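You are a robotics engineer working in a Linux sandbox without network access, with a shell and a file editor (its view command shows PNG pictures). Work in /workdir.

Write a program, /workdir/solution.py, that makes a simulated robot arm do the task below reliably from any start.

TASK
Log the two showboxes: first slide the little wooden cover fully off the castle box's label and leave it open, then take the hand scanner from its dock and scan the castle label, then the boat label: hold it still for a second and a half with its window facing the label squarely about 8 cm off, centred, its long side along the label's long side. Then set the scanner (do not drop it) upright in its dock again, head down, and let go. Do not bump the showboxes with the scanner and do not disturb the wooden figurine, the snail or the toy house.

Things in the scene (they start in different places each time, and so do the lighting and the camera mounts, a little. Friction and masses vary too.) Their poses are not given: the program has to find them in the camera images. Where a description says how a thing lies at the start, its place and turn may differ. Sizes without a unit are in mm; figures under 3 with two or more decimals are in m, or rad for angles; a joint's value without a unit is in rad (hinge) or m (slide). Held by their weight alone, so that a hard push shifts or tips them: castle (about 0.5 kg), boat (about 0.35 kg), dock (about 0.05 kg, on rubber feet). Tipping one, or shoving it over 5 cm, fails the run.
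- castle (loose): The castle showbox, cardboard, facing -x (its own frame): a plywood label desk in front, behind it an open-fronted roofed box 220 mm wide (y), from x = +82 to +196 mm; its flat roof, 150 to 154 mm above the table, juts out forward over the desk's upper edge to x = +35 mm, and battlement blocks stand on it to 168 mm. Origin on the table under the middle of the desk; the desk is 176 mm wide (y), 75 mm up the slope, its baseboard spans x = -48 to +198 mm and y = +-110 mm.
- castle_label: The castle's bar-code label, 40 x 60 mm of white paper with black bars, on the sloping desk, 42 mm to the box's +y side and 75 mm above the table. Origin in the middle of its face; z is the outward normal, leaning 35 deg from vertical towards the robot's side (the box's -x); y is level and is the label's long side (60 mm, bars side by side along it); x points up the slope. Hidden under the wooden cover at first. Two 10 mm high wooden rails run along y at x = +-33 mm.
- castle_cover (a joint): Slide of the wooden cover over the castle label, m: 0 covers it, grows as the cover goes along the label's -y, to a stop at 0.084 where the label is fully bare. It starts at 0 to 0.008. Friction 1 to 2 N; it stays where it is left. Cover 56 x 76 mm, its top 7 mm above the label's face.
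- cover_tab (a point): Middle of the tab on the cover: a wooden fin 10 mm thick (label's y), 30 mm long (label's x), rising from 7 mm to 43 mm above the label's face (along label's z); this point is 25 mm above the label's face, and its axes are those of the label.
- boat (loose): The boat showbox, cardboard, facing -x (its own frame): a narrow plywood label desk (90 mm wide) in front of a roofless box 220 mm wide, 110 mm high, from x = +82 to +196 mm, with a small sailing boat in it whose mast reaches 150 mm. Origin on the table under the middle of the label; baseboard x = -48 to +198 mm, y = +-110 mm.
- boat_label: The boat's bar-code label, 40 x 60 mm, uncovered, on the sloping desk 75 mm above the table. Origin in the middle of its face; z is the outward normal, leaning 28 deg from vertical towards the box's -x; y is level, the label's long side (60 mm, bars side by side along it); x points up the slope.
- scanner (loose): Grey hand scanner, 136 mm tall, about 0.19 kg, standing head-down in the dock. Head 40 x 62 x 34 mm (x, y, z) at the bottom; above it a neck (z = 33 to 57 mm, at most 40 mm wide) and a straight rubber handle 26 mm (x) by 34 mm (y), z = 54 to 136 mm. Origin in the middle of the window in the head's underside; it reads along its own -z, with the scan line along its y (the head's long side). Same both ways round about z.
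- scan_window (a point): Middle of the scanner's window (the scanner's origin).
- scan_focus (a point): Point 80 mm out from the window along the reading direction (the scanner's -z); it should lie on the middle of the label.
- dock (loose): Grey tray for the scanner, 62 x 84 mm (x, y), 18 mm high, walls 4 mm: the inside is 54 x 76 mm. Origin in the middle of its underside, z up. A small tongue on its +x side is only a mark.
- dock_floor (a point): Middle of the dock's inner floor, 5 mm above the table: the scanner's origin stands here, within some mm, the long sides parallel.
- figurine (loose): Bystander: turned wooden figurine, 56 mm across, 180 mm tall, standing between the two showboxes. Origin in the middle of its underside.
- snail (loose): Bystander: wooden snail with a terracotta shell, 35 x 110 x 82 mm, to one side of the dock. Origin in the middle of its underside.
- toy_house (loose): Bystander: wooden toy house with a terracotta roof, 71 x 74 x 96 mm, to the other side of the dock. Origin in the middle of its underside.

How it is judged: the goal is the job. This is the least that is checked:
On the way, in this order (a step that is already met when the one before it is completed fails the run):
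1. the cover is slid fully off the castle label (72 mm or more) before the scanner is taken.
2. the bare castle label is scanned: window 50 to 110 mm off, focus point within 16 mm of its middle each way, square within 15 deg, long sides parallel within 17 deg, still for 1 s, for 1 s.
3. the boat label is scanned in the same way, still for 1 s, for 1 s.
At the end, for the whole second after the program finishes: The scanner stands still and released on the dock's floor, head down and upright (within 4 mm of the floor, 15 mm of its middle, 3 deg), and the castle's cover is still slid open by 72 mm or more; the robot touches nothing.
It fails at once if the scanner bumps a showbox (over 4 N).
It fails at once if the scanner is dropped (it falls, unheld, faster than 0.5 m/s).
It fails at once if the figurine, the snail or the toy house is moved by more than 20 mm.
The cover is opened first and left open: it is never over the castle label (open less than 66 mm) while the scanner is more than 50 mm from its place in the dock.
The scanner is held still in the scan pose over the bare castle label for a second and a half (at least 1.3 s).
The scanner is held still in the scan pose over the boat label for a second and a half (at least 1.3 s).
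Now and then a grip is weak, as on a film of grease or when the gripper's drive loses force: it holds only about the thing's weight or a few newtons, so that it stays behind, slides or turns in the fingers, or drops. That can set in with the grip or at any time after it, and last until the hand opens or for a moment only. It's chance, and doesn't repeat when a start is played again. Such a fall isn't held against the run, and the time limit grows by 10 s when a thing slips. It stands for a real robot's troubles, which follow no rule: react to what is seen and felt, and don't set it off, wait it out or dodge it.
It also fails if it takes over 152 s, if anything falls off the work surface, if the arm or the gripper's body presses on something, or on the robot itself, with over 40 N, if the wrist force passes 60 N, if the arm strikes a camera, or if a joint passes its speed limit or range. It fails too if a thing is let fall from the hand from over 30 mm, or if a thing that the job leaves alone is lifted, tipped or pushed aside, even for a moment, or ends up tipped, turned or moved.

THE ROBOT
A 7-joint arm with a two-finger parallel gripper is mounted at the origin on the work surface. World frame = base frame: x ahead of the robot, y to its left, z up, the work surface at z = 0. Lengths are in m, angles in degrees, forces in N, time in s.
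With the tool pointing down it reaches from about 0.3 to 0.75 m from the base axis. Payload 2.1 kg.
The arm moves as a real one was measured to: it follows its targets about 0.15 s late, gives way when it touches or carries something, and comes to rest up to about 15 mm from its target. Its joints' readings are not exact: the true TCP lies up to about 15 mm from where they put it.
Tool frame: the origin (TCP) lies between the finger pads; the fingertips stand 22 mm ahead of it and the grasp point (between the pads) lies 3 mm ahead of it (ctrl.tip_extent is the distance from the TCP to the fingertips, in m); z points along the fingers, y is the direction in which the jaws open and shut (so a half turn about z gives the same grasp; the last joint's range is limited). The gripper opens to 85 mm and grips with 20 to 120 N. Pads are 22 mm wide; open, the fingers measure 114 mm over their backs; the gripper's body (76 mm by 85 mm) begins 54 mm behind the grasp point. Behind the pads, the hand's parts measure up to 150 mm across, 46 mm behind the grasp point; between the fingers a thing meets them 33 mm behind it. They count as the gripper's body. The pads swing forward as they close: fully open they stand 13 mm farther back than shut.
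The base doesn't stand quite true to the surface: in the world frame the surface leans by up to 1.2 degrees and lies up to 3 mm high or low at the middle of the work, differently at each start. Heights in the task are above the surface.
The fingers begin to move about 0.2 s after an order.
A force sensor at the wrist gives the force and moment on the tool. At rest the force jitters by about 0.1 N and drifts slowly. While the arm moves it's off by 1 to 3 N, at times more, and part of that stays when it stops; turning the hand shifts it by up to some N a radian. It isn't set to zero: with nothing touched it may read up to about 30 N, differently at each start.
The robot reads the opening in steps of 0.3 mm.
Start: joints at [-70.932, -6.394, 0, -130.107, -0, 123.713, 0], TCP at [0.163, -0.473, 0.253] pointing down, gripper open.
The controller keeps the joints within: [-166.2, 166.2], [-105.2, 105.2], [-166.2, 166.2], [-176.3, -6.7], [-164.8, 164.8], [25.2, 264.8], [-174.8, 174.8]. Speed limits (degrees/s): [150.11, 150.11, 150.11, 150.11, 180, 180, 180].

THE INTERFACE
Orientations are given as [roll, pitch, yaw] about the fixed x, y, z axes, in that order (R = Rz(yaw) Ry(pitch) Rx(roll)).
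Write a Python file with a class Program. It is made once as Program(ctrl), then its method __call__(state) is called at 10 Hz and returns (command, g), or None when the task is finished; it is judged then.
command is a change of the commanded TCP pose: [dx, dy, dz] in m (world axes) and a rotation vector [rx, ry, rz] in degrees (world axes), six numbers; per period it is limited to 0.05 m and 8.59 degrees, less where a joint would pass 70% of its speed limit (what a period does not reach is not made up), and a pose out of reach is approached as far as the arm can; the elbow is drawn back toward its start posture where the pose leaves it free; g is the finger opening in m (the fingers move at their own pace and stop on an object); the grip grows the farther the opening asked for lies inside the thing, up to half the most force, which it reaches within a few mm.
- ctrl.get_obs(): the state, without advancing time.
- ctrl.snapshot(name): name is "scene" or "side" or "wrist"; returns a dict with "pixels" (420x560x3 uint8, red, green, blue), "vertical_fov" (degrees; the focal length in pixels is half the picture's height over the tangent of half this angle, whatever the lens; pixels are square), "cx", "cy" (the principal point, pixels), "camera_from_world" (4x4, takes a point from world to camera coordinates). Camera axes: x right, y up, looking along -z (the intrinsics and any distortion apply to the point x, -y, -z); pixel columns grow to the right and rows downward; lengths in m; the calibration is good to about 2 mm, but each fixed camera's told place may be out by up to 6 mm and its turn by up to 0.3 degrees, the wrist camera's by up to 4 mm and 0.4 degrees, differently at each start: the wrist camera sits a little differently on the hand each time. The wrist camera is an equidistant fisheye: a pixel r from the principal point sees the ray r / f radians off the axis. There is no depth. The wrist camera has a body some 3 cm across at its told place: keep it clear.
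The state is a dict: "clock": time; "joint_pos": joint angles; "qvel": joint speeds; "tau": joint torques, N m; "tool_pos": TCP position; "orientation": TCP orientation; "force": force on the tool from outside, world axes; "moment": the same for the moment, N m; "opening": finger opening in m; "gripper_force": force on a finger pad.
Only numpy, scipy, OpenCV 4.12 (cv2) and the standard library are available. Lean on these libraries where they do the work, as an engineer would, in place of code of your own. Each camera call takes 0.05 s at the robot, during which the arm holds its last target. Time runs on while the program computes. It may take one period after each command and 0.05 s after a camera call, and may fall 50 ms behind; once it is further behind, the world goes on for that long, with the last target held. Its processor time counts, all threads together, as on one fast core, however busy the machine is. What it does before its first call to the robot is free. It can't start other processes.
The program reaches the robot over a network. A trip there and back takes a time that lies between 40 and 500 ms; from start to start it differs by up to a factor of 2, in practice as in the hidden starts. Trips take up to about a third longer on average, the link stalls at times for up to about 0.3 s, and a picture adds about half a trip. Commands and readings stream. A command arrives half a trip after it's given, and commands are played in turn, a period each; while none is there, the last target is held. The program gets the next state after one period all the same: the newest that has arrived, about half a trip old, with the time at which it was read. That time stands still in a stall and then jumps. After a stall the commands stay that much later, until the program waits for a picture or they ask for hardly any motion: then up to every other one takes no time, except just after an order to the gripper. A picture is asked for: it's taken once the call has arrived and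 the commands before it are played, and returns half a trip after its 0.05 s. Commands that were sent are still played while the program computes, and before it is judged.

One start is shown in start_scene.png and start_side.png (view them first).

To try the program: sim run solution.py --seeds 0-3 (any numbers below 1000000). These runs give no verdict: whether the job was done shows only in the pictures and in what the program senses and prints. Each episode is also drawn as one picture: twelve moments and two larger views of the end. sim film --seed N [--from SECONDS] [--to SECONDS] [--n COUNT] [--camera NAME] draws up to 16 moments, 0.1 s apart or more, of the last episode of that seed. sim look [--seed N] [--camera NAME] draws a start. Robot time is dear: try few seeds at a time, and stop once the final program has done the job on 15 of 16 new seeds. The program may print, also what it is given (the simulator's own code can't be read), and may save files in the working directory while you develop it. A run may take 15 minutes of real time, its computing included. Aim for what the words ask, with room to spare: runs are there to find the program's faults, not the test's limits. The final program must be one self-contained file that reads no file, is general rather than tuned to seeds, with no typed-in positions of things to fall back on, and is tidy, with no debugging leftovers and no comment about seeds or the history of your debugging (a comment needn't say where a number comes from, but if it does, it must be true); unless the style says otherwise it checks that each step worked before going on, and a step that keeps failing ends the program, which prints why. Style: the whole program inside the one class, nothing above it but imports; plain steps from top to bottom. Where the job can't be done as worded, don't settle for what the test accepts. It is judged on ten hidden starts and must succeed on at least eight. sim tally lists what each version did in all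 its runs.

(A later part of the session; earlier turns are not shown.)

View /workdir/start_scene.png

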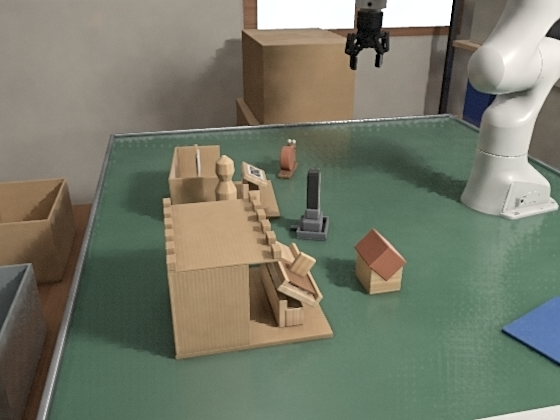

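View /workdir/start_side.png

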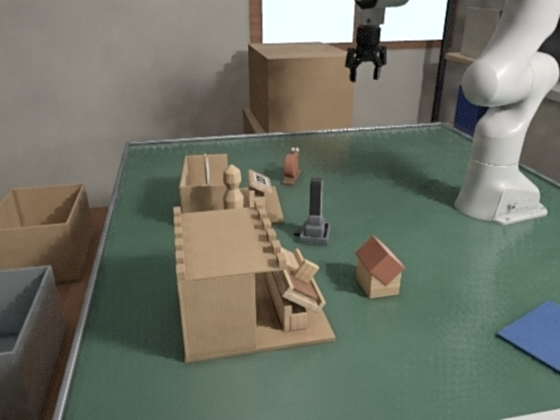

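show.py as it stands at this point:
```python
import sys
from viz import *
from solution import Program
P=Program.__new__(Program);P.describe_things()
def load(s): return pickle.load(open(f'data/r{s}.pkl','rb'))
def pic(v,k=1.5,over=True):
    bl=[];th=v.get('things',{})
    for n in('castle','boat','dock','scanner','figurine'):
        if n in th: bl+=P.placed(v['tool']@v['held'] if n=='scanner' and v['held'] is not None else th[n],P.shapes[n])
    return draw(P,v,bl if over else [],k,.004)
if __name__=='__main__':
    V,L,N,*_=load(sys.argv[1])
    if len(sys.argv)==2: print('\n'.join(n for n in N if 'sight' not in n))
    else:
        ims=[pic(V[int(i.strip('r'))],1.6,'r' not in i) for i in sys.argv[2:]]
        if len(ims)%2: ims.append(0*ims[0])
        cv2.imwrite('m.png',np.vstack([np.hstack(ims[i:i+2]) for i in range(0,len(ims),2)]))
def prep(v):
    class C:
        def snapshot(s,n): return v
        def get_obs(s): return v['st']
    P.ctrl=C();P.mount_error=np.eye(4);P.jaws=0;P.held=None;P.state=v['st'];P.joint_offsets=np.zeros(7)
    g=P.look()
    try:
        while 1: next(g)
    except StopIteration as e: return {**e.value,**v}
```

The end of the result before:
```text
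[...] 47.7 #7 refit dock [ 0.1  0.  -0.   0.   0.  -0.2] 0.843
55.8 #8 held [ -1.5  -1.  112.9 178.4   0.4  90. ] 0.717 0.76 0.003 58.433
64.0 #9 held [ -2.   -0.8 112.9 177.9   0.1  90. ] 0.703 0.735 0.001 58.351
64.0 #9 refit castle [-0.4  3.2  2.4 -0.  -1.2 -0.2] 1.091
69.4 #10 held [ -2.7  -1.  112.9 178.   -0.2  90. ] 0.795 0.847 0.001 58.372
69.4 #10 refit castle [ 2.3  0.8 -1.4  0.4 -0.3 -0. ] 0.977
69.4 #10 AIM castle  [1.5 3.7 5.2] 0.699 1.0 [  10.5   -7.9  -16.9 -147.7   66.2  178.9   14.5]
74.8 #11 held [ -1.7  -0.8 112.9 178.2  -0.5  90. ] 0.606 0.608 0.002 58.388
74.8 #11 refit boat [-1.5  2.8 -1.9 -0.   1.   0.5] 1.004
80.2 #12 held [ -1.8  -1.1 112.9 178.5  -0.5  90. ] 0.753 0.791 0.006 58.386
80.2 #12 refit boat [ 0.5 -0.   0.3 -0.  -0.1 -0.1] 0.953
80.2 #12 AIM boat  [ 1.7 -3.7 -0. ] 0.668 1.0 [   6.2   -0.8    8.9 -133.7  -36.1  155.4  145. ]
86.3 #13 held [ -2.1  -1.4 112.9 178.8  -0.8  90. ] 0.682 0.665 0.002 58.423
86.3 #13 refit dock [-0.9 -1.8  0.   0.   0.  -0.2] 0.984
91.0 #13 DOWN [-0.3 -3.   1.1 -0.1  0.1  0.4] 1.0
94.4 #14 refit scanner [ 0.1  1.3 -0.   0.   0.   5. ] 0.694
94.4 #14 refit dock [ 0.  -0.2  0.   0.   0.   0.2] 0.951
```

```bash
cd /workdir; python3 - <<'E'
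from show import *
V,L,N,*_=load(3)
f0=[l for l in L if l[0]['clock']<36.4][-1][0]['force']
for st,T,g,t,c in L:
    c=st['clock']
    if 36.8<c<45.5 and int(c*10)%2==0: print('%.1f'%c,fmt(t),st['force']-f0,round(st['opening']*1000,1),round(st['gripper_force'],1))
V,L,N,*_=load(1);print('\n'.join(n for n in N if 'sight' in n))
E
python3 show.py 1 0 1 2 3 4r 5 8 10
```

View /workdir/m.png

View /workdir/pics/film_17_0.png

```text
36.8 [466.4 -73.7 118.7 177.2  -0.   83.7] [-0.5 -0.1  0.3] 60.0 0.0
37.0 [466.4 -73.7 118.7 177.2   0.   83.7] [-0.4 -0.1  0.3] 60.0 0.0
37.2 [466.4 -73.7 118.7 177.2   0.   83.7] [-0.4 -0.2  0.4] 60.0 0.0
37.4 [466.4 -73.7 118.7 177.2   0.   83.7] [-0.3 -0.1  0.2] 54.2 0.0
37.6 [466.6 -73.8 118.9 177.1   0.   83.7] [-5.5  0.3 10.5] 25.4 58.0
37.8 [466.8 -73.8 119.1 177.1   0.   83.7] [-0.9 -0.   1.2] 25.1 59.3
38.0 [466.8 -73.8 119.  177.1   0.   83.7] [-0.4 -0.3 -0.2] 25.8 22.8
38.1 [466.8 -73.8 119.  177.1   0.   83.7] [-0.5 -0.2 -0.4] 25.8 22.8
38.3 [466.8 -73.8 119.  177.1   0.   83.7] [-0.6 -0.2 -0.1] 25.8 22.8
38.5 [466.8 -73.8 119.  177.1   0.   83.7] [-0.5 -0.2 -0.2] 25.8 22.8
38.6 [466.8 -73.8 119.  177.1   0.   83.7] [-0.4 -0.4 -0.1] 25.8 22.8
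39.0 [468.8 -73.9 123.5 176.5   0.1  83.7] [-0.9 -0.6 -1.5] 25.8 22.7
39.2 [469.3 -73.7 132.1 176.3   0.2  83.8] [-0.1  0.  -1.7] 25.8 22.7
40.6 [468.5 -73.5 138.4 176.3   0.2  83.8] [-0.5 -0.1 -1.5] 25.8 22.7
40.9 [468.5 -73.5 138.4 176.3   0.2  83.8] [-0.5 -0.2 -1.6] 25.8 22.7
41.0 [468.5 -73.5 138.4 176.3   0.2  83.8] [-0.5 -0.1 -1.4] 25.8 22.7
41.2 [468.5 -73.5 138.4 176.3   0.2  83.8] [-0.4 -0.1 -1.4] 25.8 22.7
41.4 [468.5 -73.6 138.4 176.3   0.2  83.8] [-0.5 -0.2 -1.8] 25.8 22.7
41.6 [467.9 -73.8 137.2 176.4   0.2  83.7] [-0.5 -0.  -1.6] 25.8 22.7
41.8 [465.7 -73.9 131.9 177.1   0.1  83.7] [-0.4 -0.7 -1.6] 25.8 22.7
42.0 [464.9 -74.4 126.5 177.4   0.1  83.6] [-0.6 -0.3 -1.4] 25.8 22.7
42.2 [465.2 -74.8 123.4 177.4   0.1  83.6] [-0.4 -0.4 -2. ] 25.8 22.7
42.4 [465.4 -74.9 122.3 177.4   0.1  83.6] [-0.4  0.1 -1.6] 25.8 22.7
42.6 [465.5 -75.3 120.6 177.4   0.1  83.5] [-0.7  0.2 -1.2] 25.8 22.7
42.9 [465.7 -75.7 118.8 177.4   0.1  83.5] [-0.8 -0.   0.2] 25.8 22.9
43.0 [465.7 -75.7 118.8 177.4   0.1  83.5] [-0.9 -0.1  0.2] 25.8 22.9
43.2 [465.7 -75.7 118.8 177.4   0.1  83.5] [-0.8 -0.1  0.2] 25.8 22.9
43.5 [465.7 -75.7 118.8 177.4   0.1  83.5] [-0.9 -0.1  0.2] 25.8 22.9
43.6 [465.7 -75.7 118.8 177.4   0.1  83.5] [-0.8  0.   0.3] 25.8 22.9
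43.9 [465.7 -75.8 118.8 177.4   0.1  83.5] [-1.1  0.2  1.8] 25.8 23.1
44.0 [465.7 -75.8 118.8 177.3   0.1  83.5] [-1.2  0.3  1.9] 25.8 23.1
44.2 [465.7 -75.8 118.8 177.3   0.1  83.5] [-1.3  0.4  1.8] 25.8 23.1
44.4 [465.7 -75.8 118.8 177.3   0.1  83.5] [-1.2  0.3  1.8] 25.8 23.1
44.6 [465.7 -75.8 118.8 177.3   0.1  83.5] [-1.2  0.4  1.9] 25.8 23.1
44.8 [466.3 -76.1 118.1 177.2   0.1  83.5] [-0.5 -0.2  0.3] 45.1 0.0
45.0 [466.4 -76.2 117.3 177.2   0.1  83.4] [-0.7 -0.1  0.3] 60.0 0.0
45.2 [466.4 -76.2 117.3 177.2   0.1  83.5] [-0.7 -0.2  0.3] 60.0 0.0
45.5 [466.4 -76.1 117.3 177.2   0.1  83.5] [-0.6  0.   0.3] 60.0 0.0
8.5 #2 sight castle [ 621.4 -341.3    4.8   -1.3   -0.2   12.8] 1.053 244.0
8.5 #2 sight castle [ 630.  -348.7   12.    -2.     0.3   12.5] 0.848 216.0
8.5 #2 sight castle [ 638.9 -338.7   19.8   -1.2   -1.    12.4] 0.86 157.0
8.5 #2 sight boat [637.  159.7 -13.5  -1.6   1.9  -3.2] 0.793 150.0
8.5 #2 sight boat [645.9 151.9  -2.4  -1.3   0.4  -3. ] 1.013 182.0
8.5 #2 sight boat [656.6 155.7   4.4  -3.   -0.2  -3. ] 0.997 136.0
Traceback (most recent call last):
  File "/workdir/show.py", line 15, in <module>
    ims=[pic(V[int(i.strip('r'))],1.6,'r' not in i) for i in sys.argv[2:]]
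         ~~~^^^^^^^^^^^^^^^^^^^^^^^^^^^^^^^^^^^^^^^
  File "/workdir/show.py", line 9, in pic
    if n in th: bl+=P.placed(v['tool']@v['held'] if n=='scanner' and v['held'] is not None else th[n],P.shapes[n])
                                                                                                      ~~~~~~~~^^^
KeyError: 'figurine'
```

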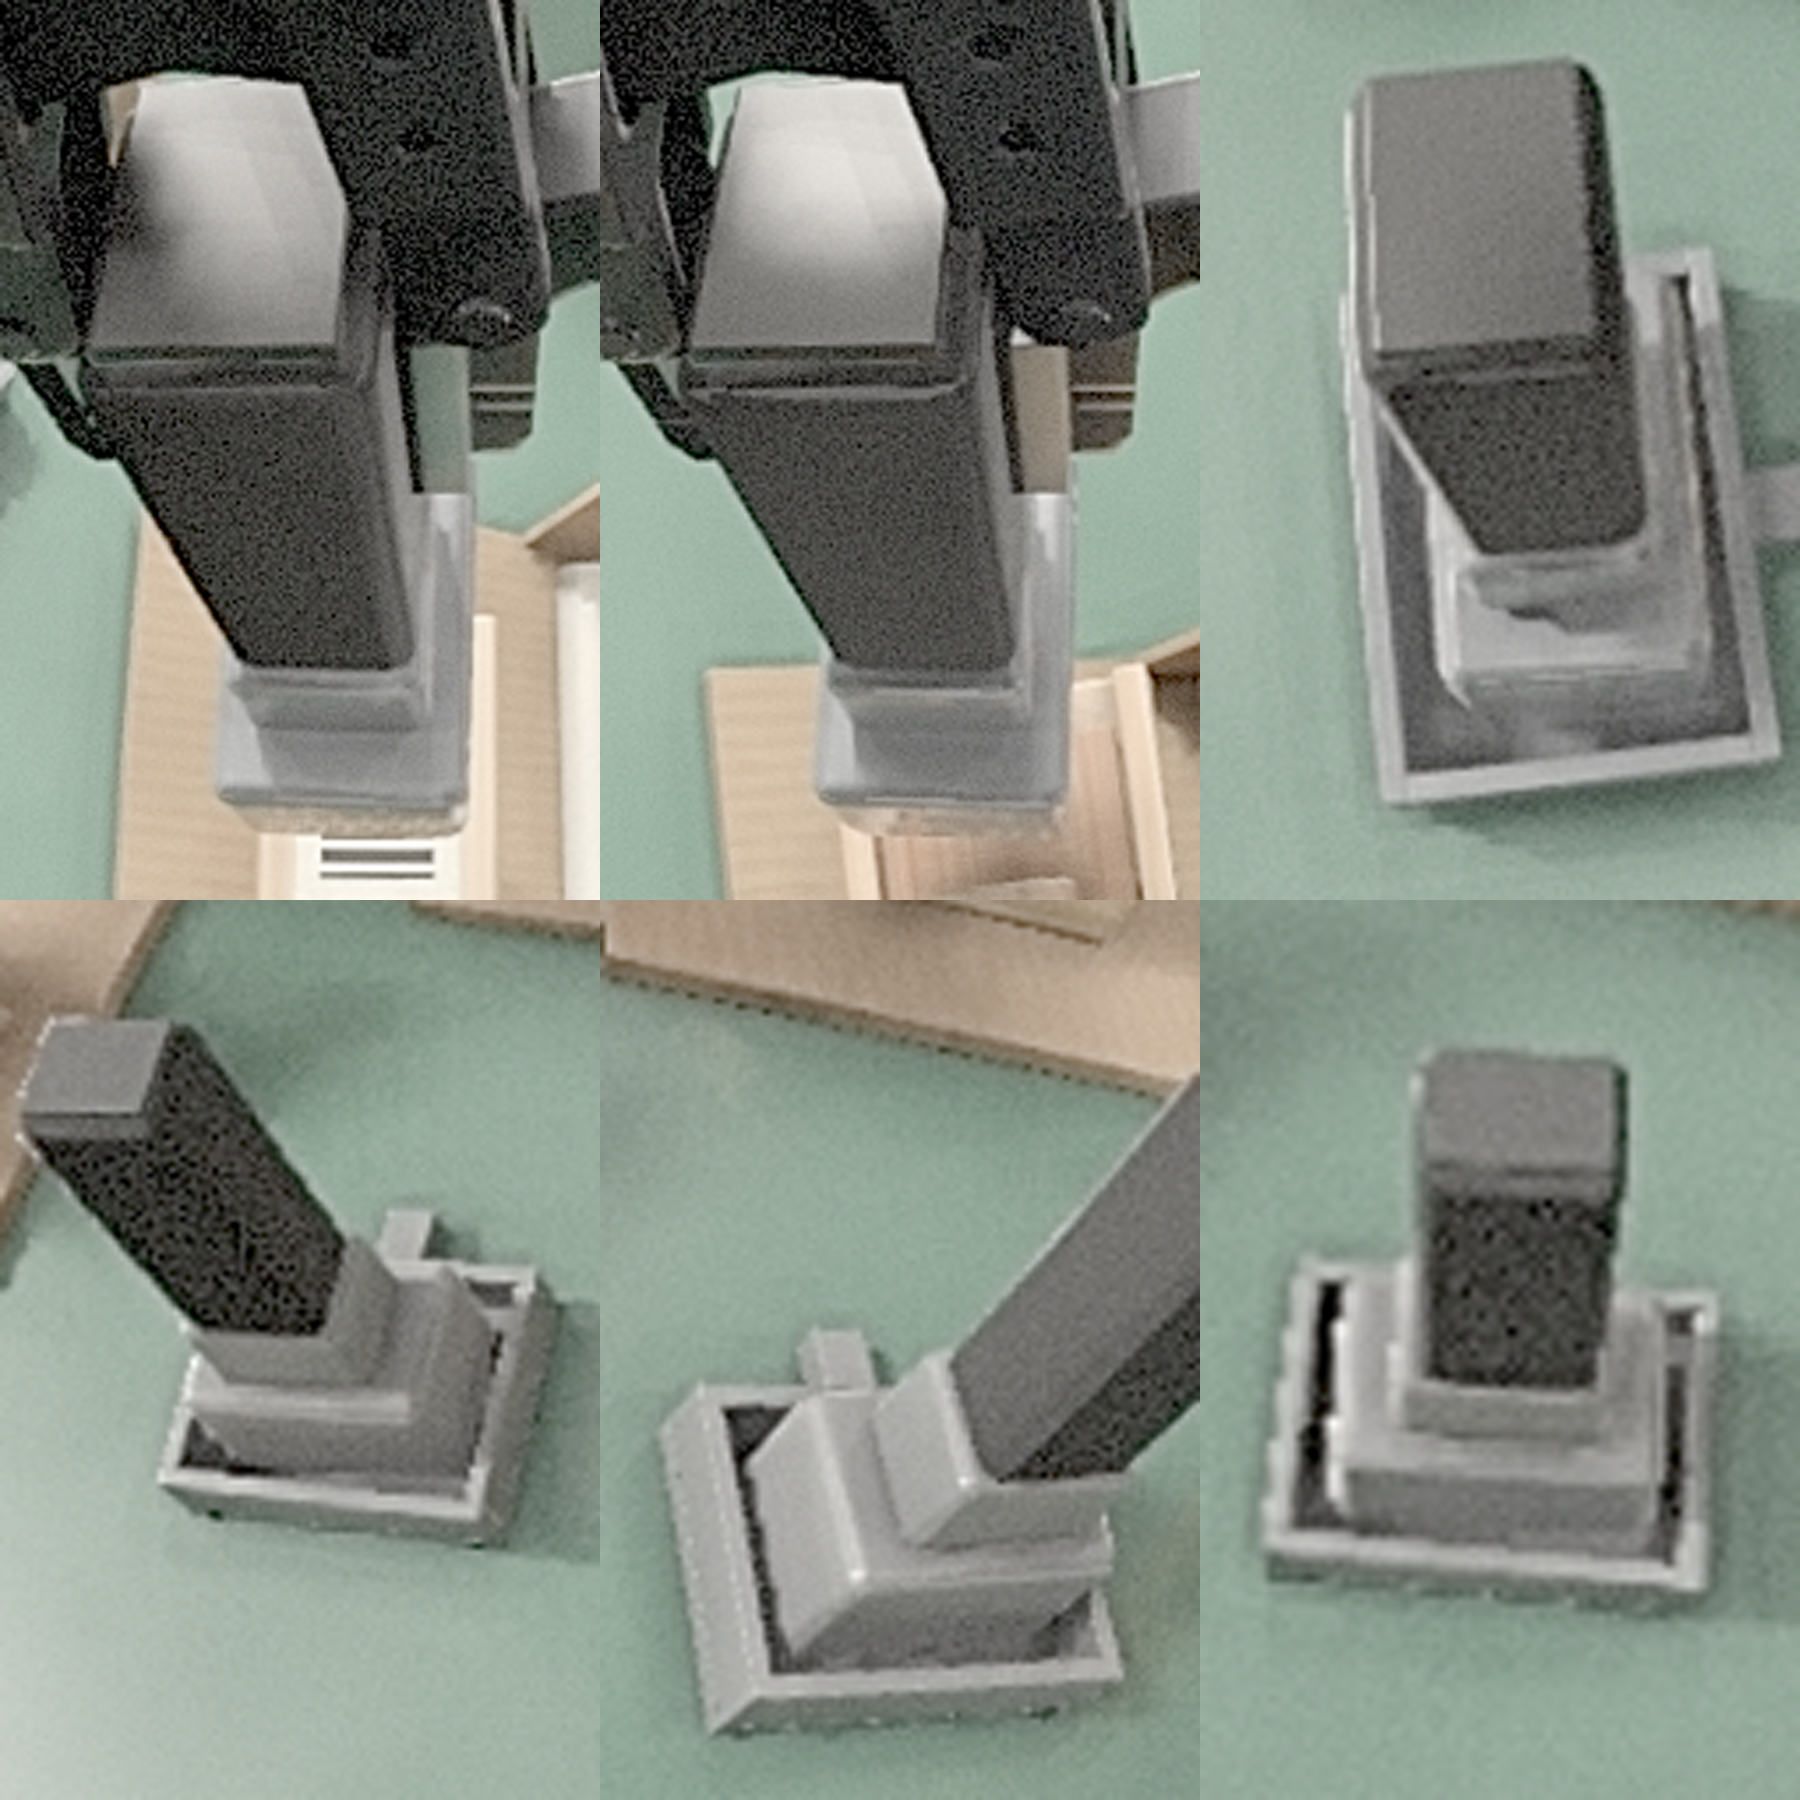

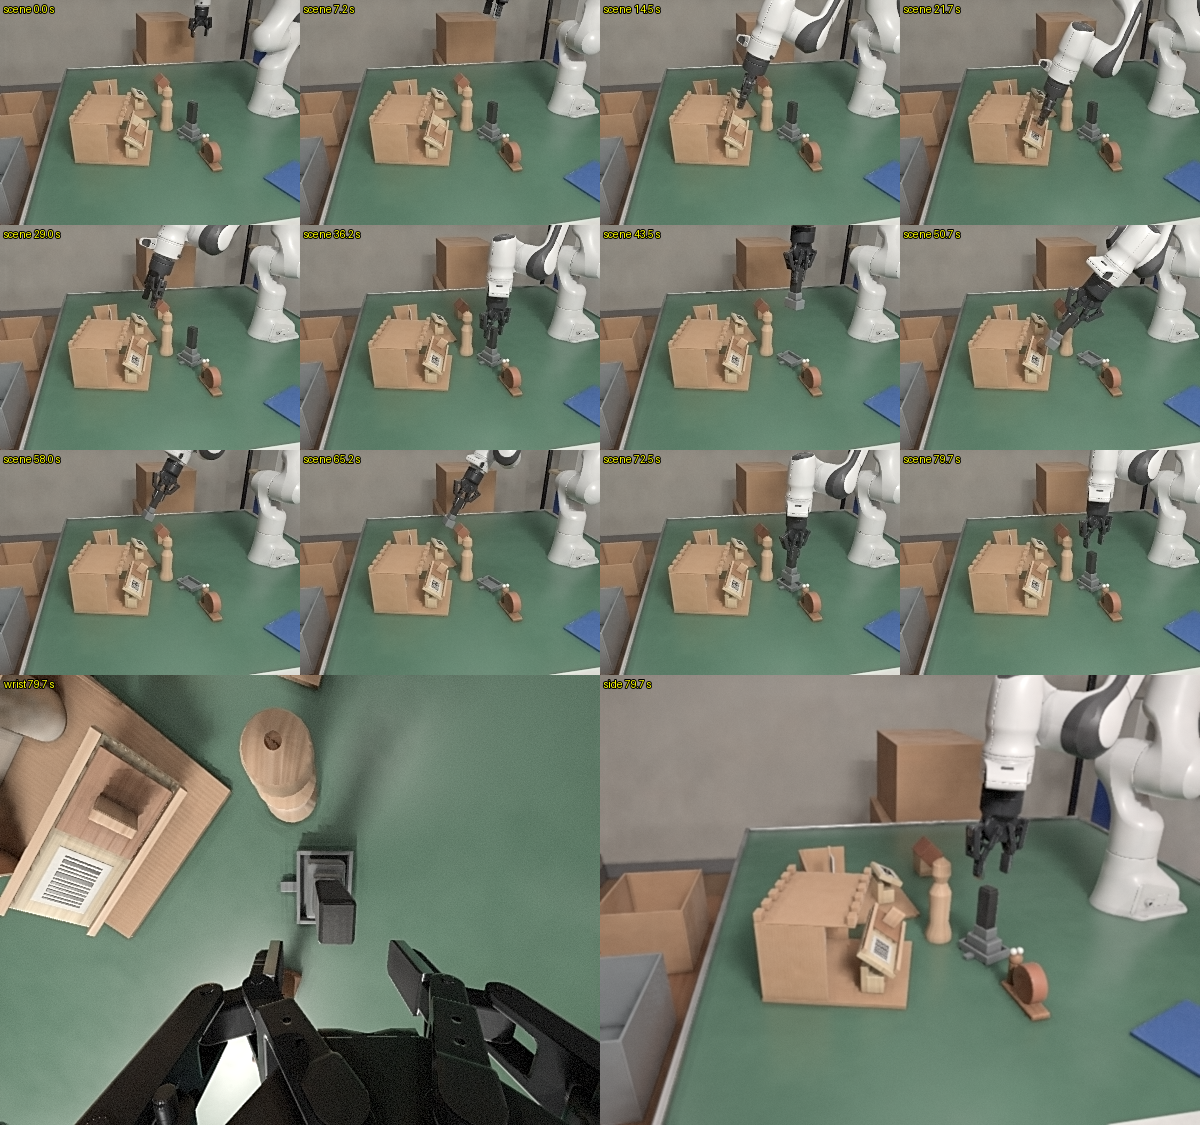

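```bash
cd /workdir; sed -i "s/P.shapes\[n\])/P.shapes.get(n) or P.obstacles[n])/; s/th=v.get('things',{})/th=v.get('things') or V[2]['things']/" show.py; python3 show.py 1 0 1 2 3 4r 5 8 10
cat > t8.py <<'E'
from show import *
from scipy.optimize import least_squares
np.set_printoptions(precision=2)
for s in sys.argv[1:]:
    V,L,N,dq,tab=load(s);V=[prep(v) for v in V];obs=[];G=V[2]['things']
    for i,v in enumerate(V):
        for k,n in enumerate(('castle','boat')):
            if i>2 and not any(f'#{i} refit {n}' in x for x in N): continue
            sh=P.shapes[n];g=(v['things'] if i>2 else G)[n]
            T=P.fit([v],sh,g,(8,8,8,2,2,2),spacing=.008)[0] if i<3 else g
            p,_=P.outline(sh,.02);w=P.apply(T,p);ok=P.visible(v,w,P.placed(T,sh))
            obs.append((dict(v),2 if k==0 and i>3 else k,p[ok],P.project(v,w[ok]),i))
    def res(x,per=False):
        r=[x[:7],x[7:10]/2,x[10:13]/.2,x[13:15]/.7,x[15:16]/2]
        tb=P.pose((.55,0,x[15]/1000),(x[13],x[14],0))@P.pose((-.55,0,0));P.joint_offsets=x[:7];P.mount_error=P.pose(x[7:10]/1000,x[10:13])
        for v,k,p,u,i in obs:
            P.locate_camera(v);o=x[16+3*k:19+3*k]
            r.append((P.project(v,P.apply(tb@P.pose((o[0]/1000,o[1]/1000,0),(0,0,o[2])),p))-u).ravel()/4)
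        return np.array([4*np.sqrt((a**2).mean()) for a in r[5:]]) if per else np.concatenate(r)
    c,b=fmt(G['castle'])[[0,1,5]],fmt(G['boat'])[[0,1,5]]
    r=least_squares(res,np.r_[np.zeros(16),c,b,c]);x=r.x
    print(s,'dq',x[:7],'he',x[7:13],'tab',x[13:16],'\n   ',res(x,True))
E
OMP_NUM_THREADS=1 python3 t8.py 0 1 2 3 5 6
```

View /workdir/m.png

```text
0 dq [ 0.02  0.36  0.3  -0.16  1.55 -0.04  0.13] he [-1.4   2.16 -0.71  0.12 -0.19 -0.07] tab [ 0.35 -0.34  1.06] 
    [0.22 0.43 0.14 0.28 0.39 0.33 0.41 0.34 0.31 0.25 0.33 0.41]
1 dq [ 0.01 -0.18  0.17 -0.37  1.53  0.07  0.28] he [3.79 0.52 0.05 0.14 0.03 0.05] tab [-0.57 -0.47 -0.35] 
    [0.38 1.29 0.39 0.67 0.46 0.9  0.49 0.64 0.97 1.03 0.62 0.92]
2 dq [ 0.   -0.03  0.49 -0.23  1.57 -0.03 -0.05] he [-1.44  2.49  1.01  0.08  0.   -0.  ] tab [ 0.71 -0.89  0.08] 
    [0.36 0.26 0.21 0.57 0.54 0.68 0.64 0.7  0.42 0.34 0.36 0.32]
3 dq [ 0.01  0.08  0.29 -0.24  1.65 -0.1  -0.08] he [ 2.37 -2.28  1.08  0.29  0.14  0.07] tab [-0.1  -2.54 -1.8 ] 
    [0.36 0.47 0.3  0.51 0.28 1.09 0.38 0.51 1.04 1.13 1.2  1.2 ]
5 dq [-0.1   0.35  0.39 -0.22  1.6   0.02 -0.1 ] he [-0.21 -1.01  2.56 -0.05  0.06  0.02] tab [ 0.86 -0.59 -2.91] 
    [0.27 1.16 0.35 0.68 0.3  0.53 0.42 0.38 0.64 0.55 0.59 0.84]
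6 dq [ 0.01  0.25  0.32 -0.16  1.4  -0.13  0.36] he [-1.64  1.69 -2.25  0.02 -0.21 -0.09] tab [0.07 0.57 2.51] 
    [0.7  0.38 0.25 0.31 0.28 0.44 0.35 0.43 0.37 0.36 0.33 0.4 ]
```

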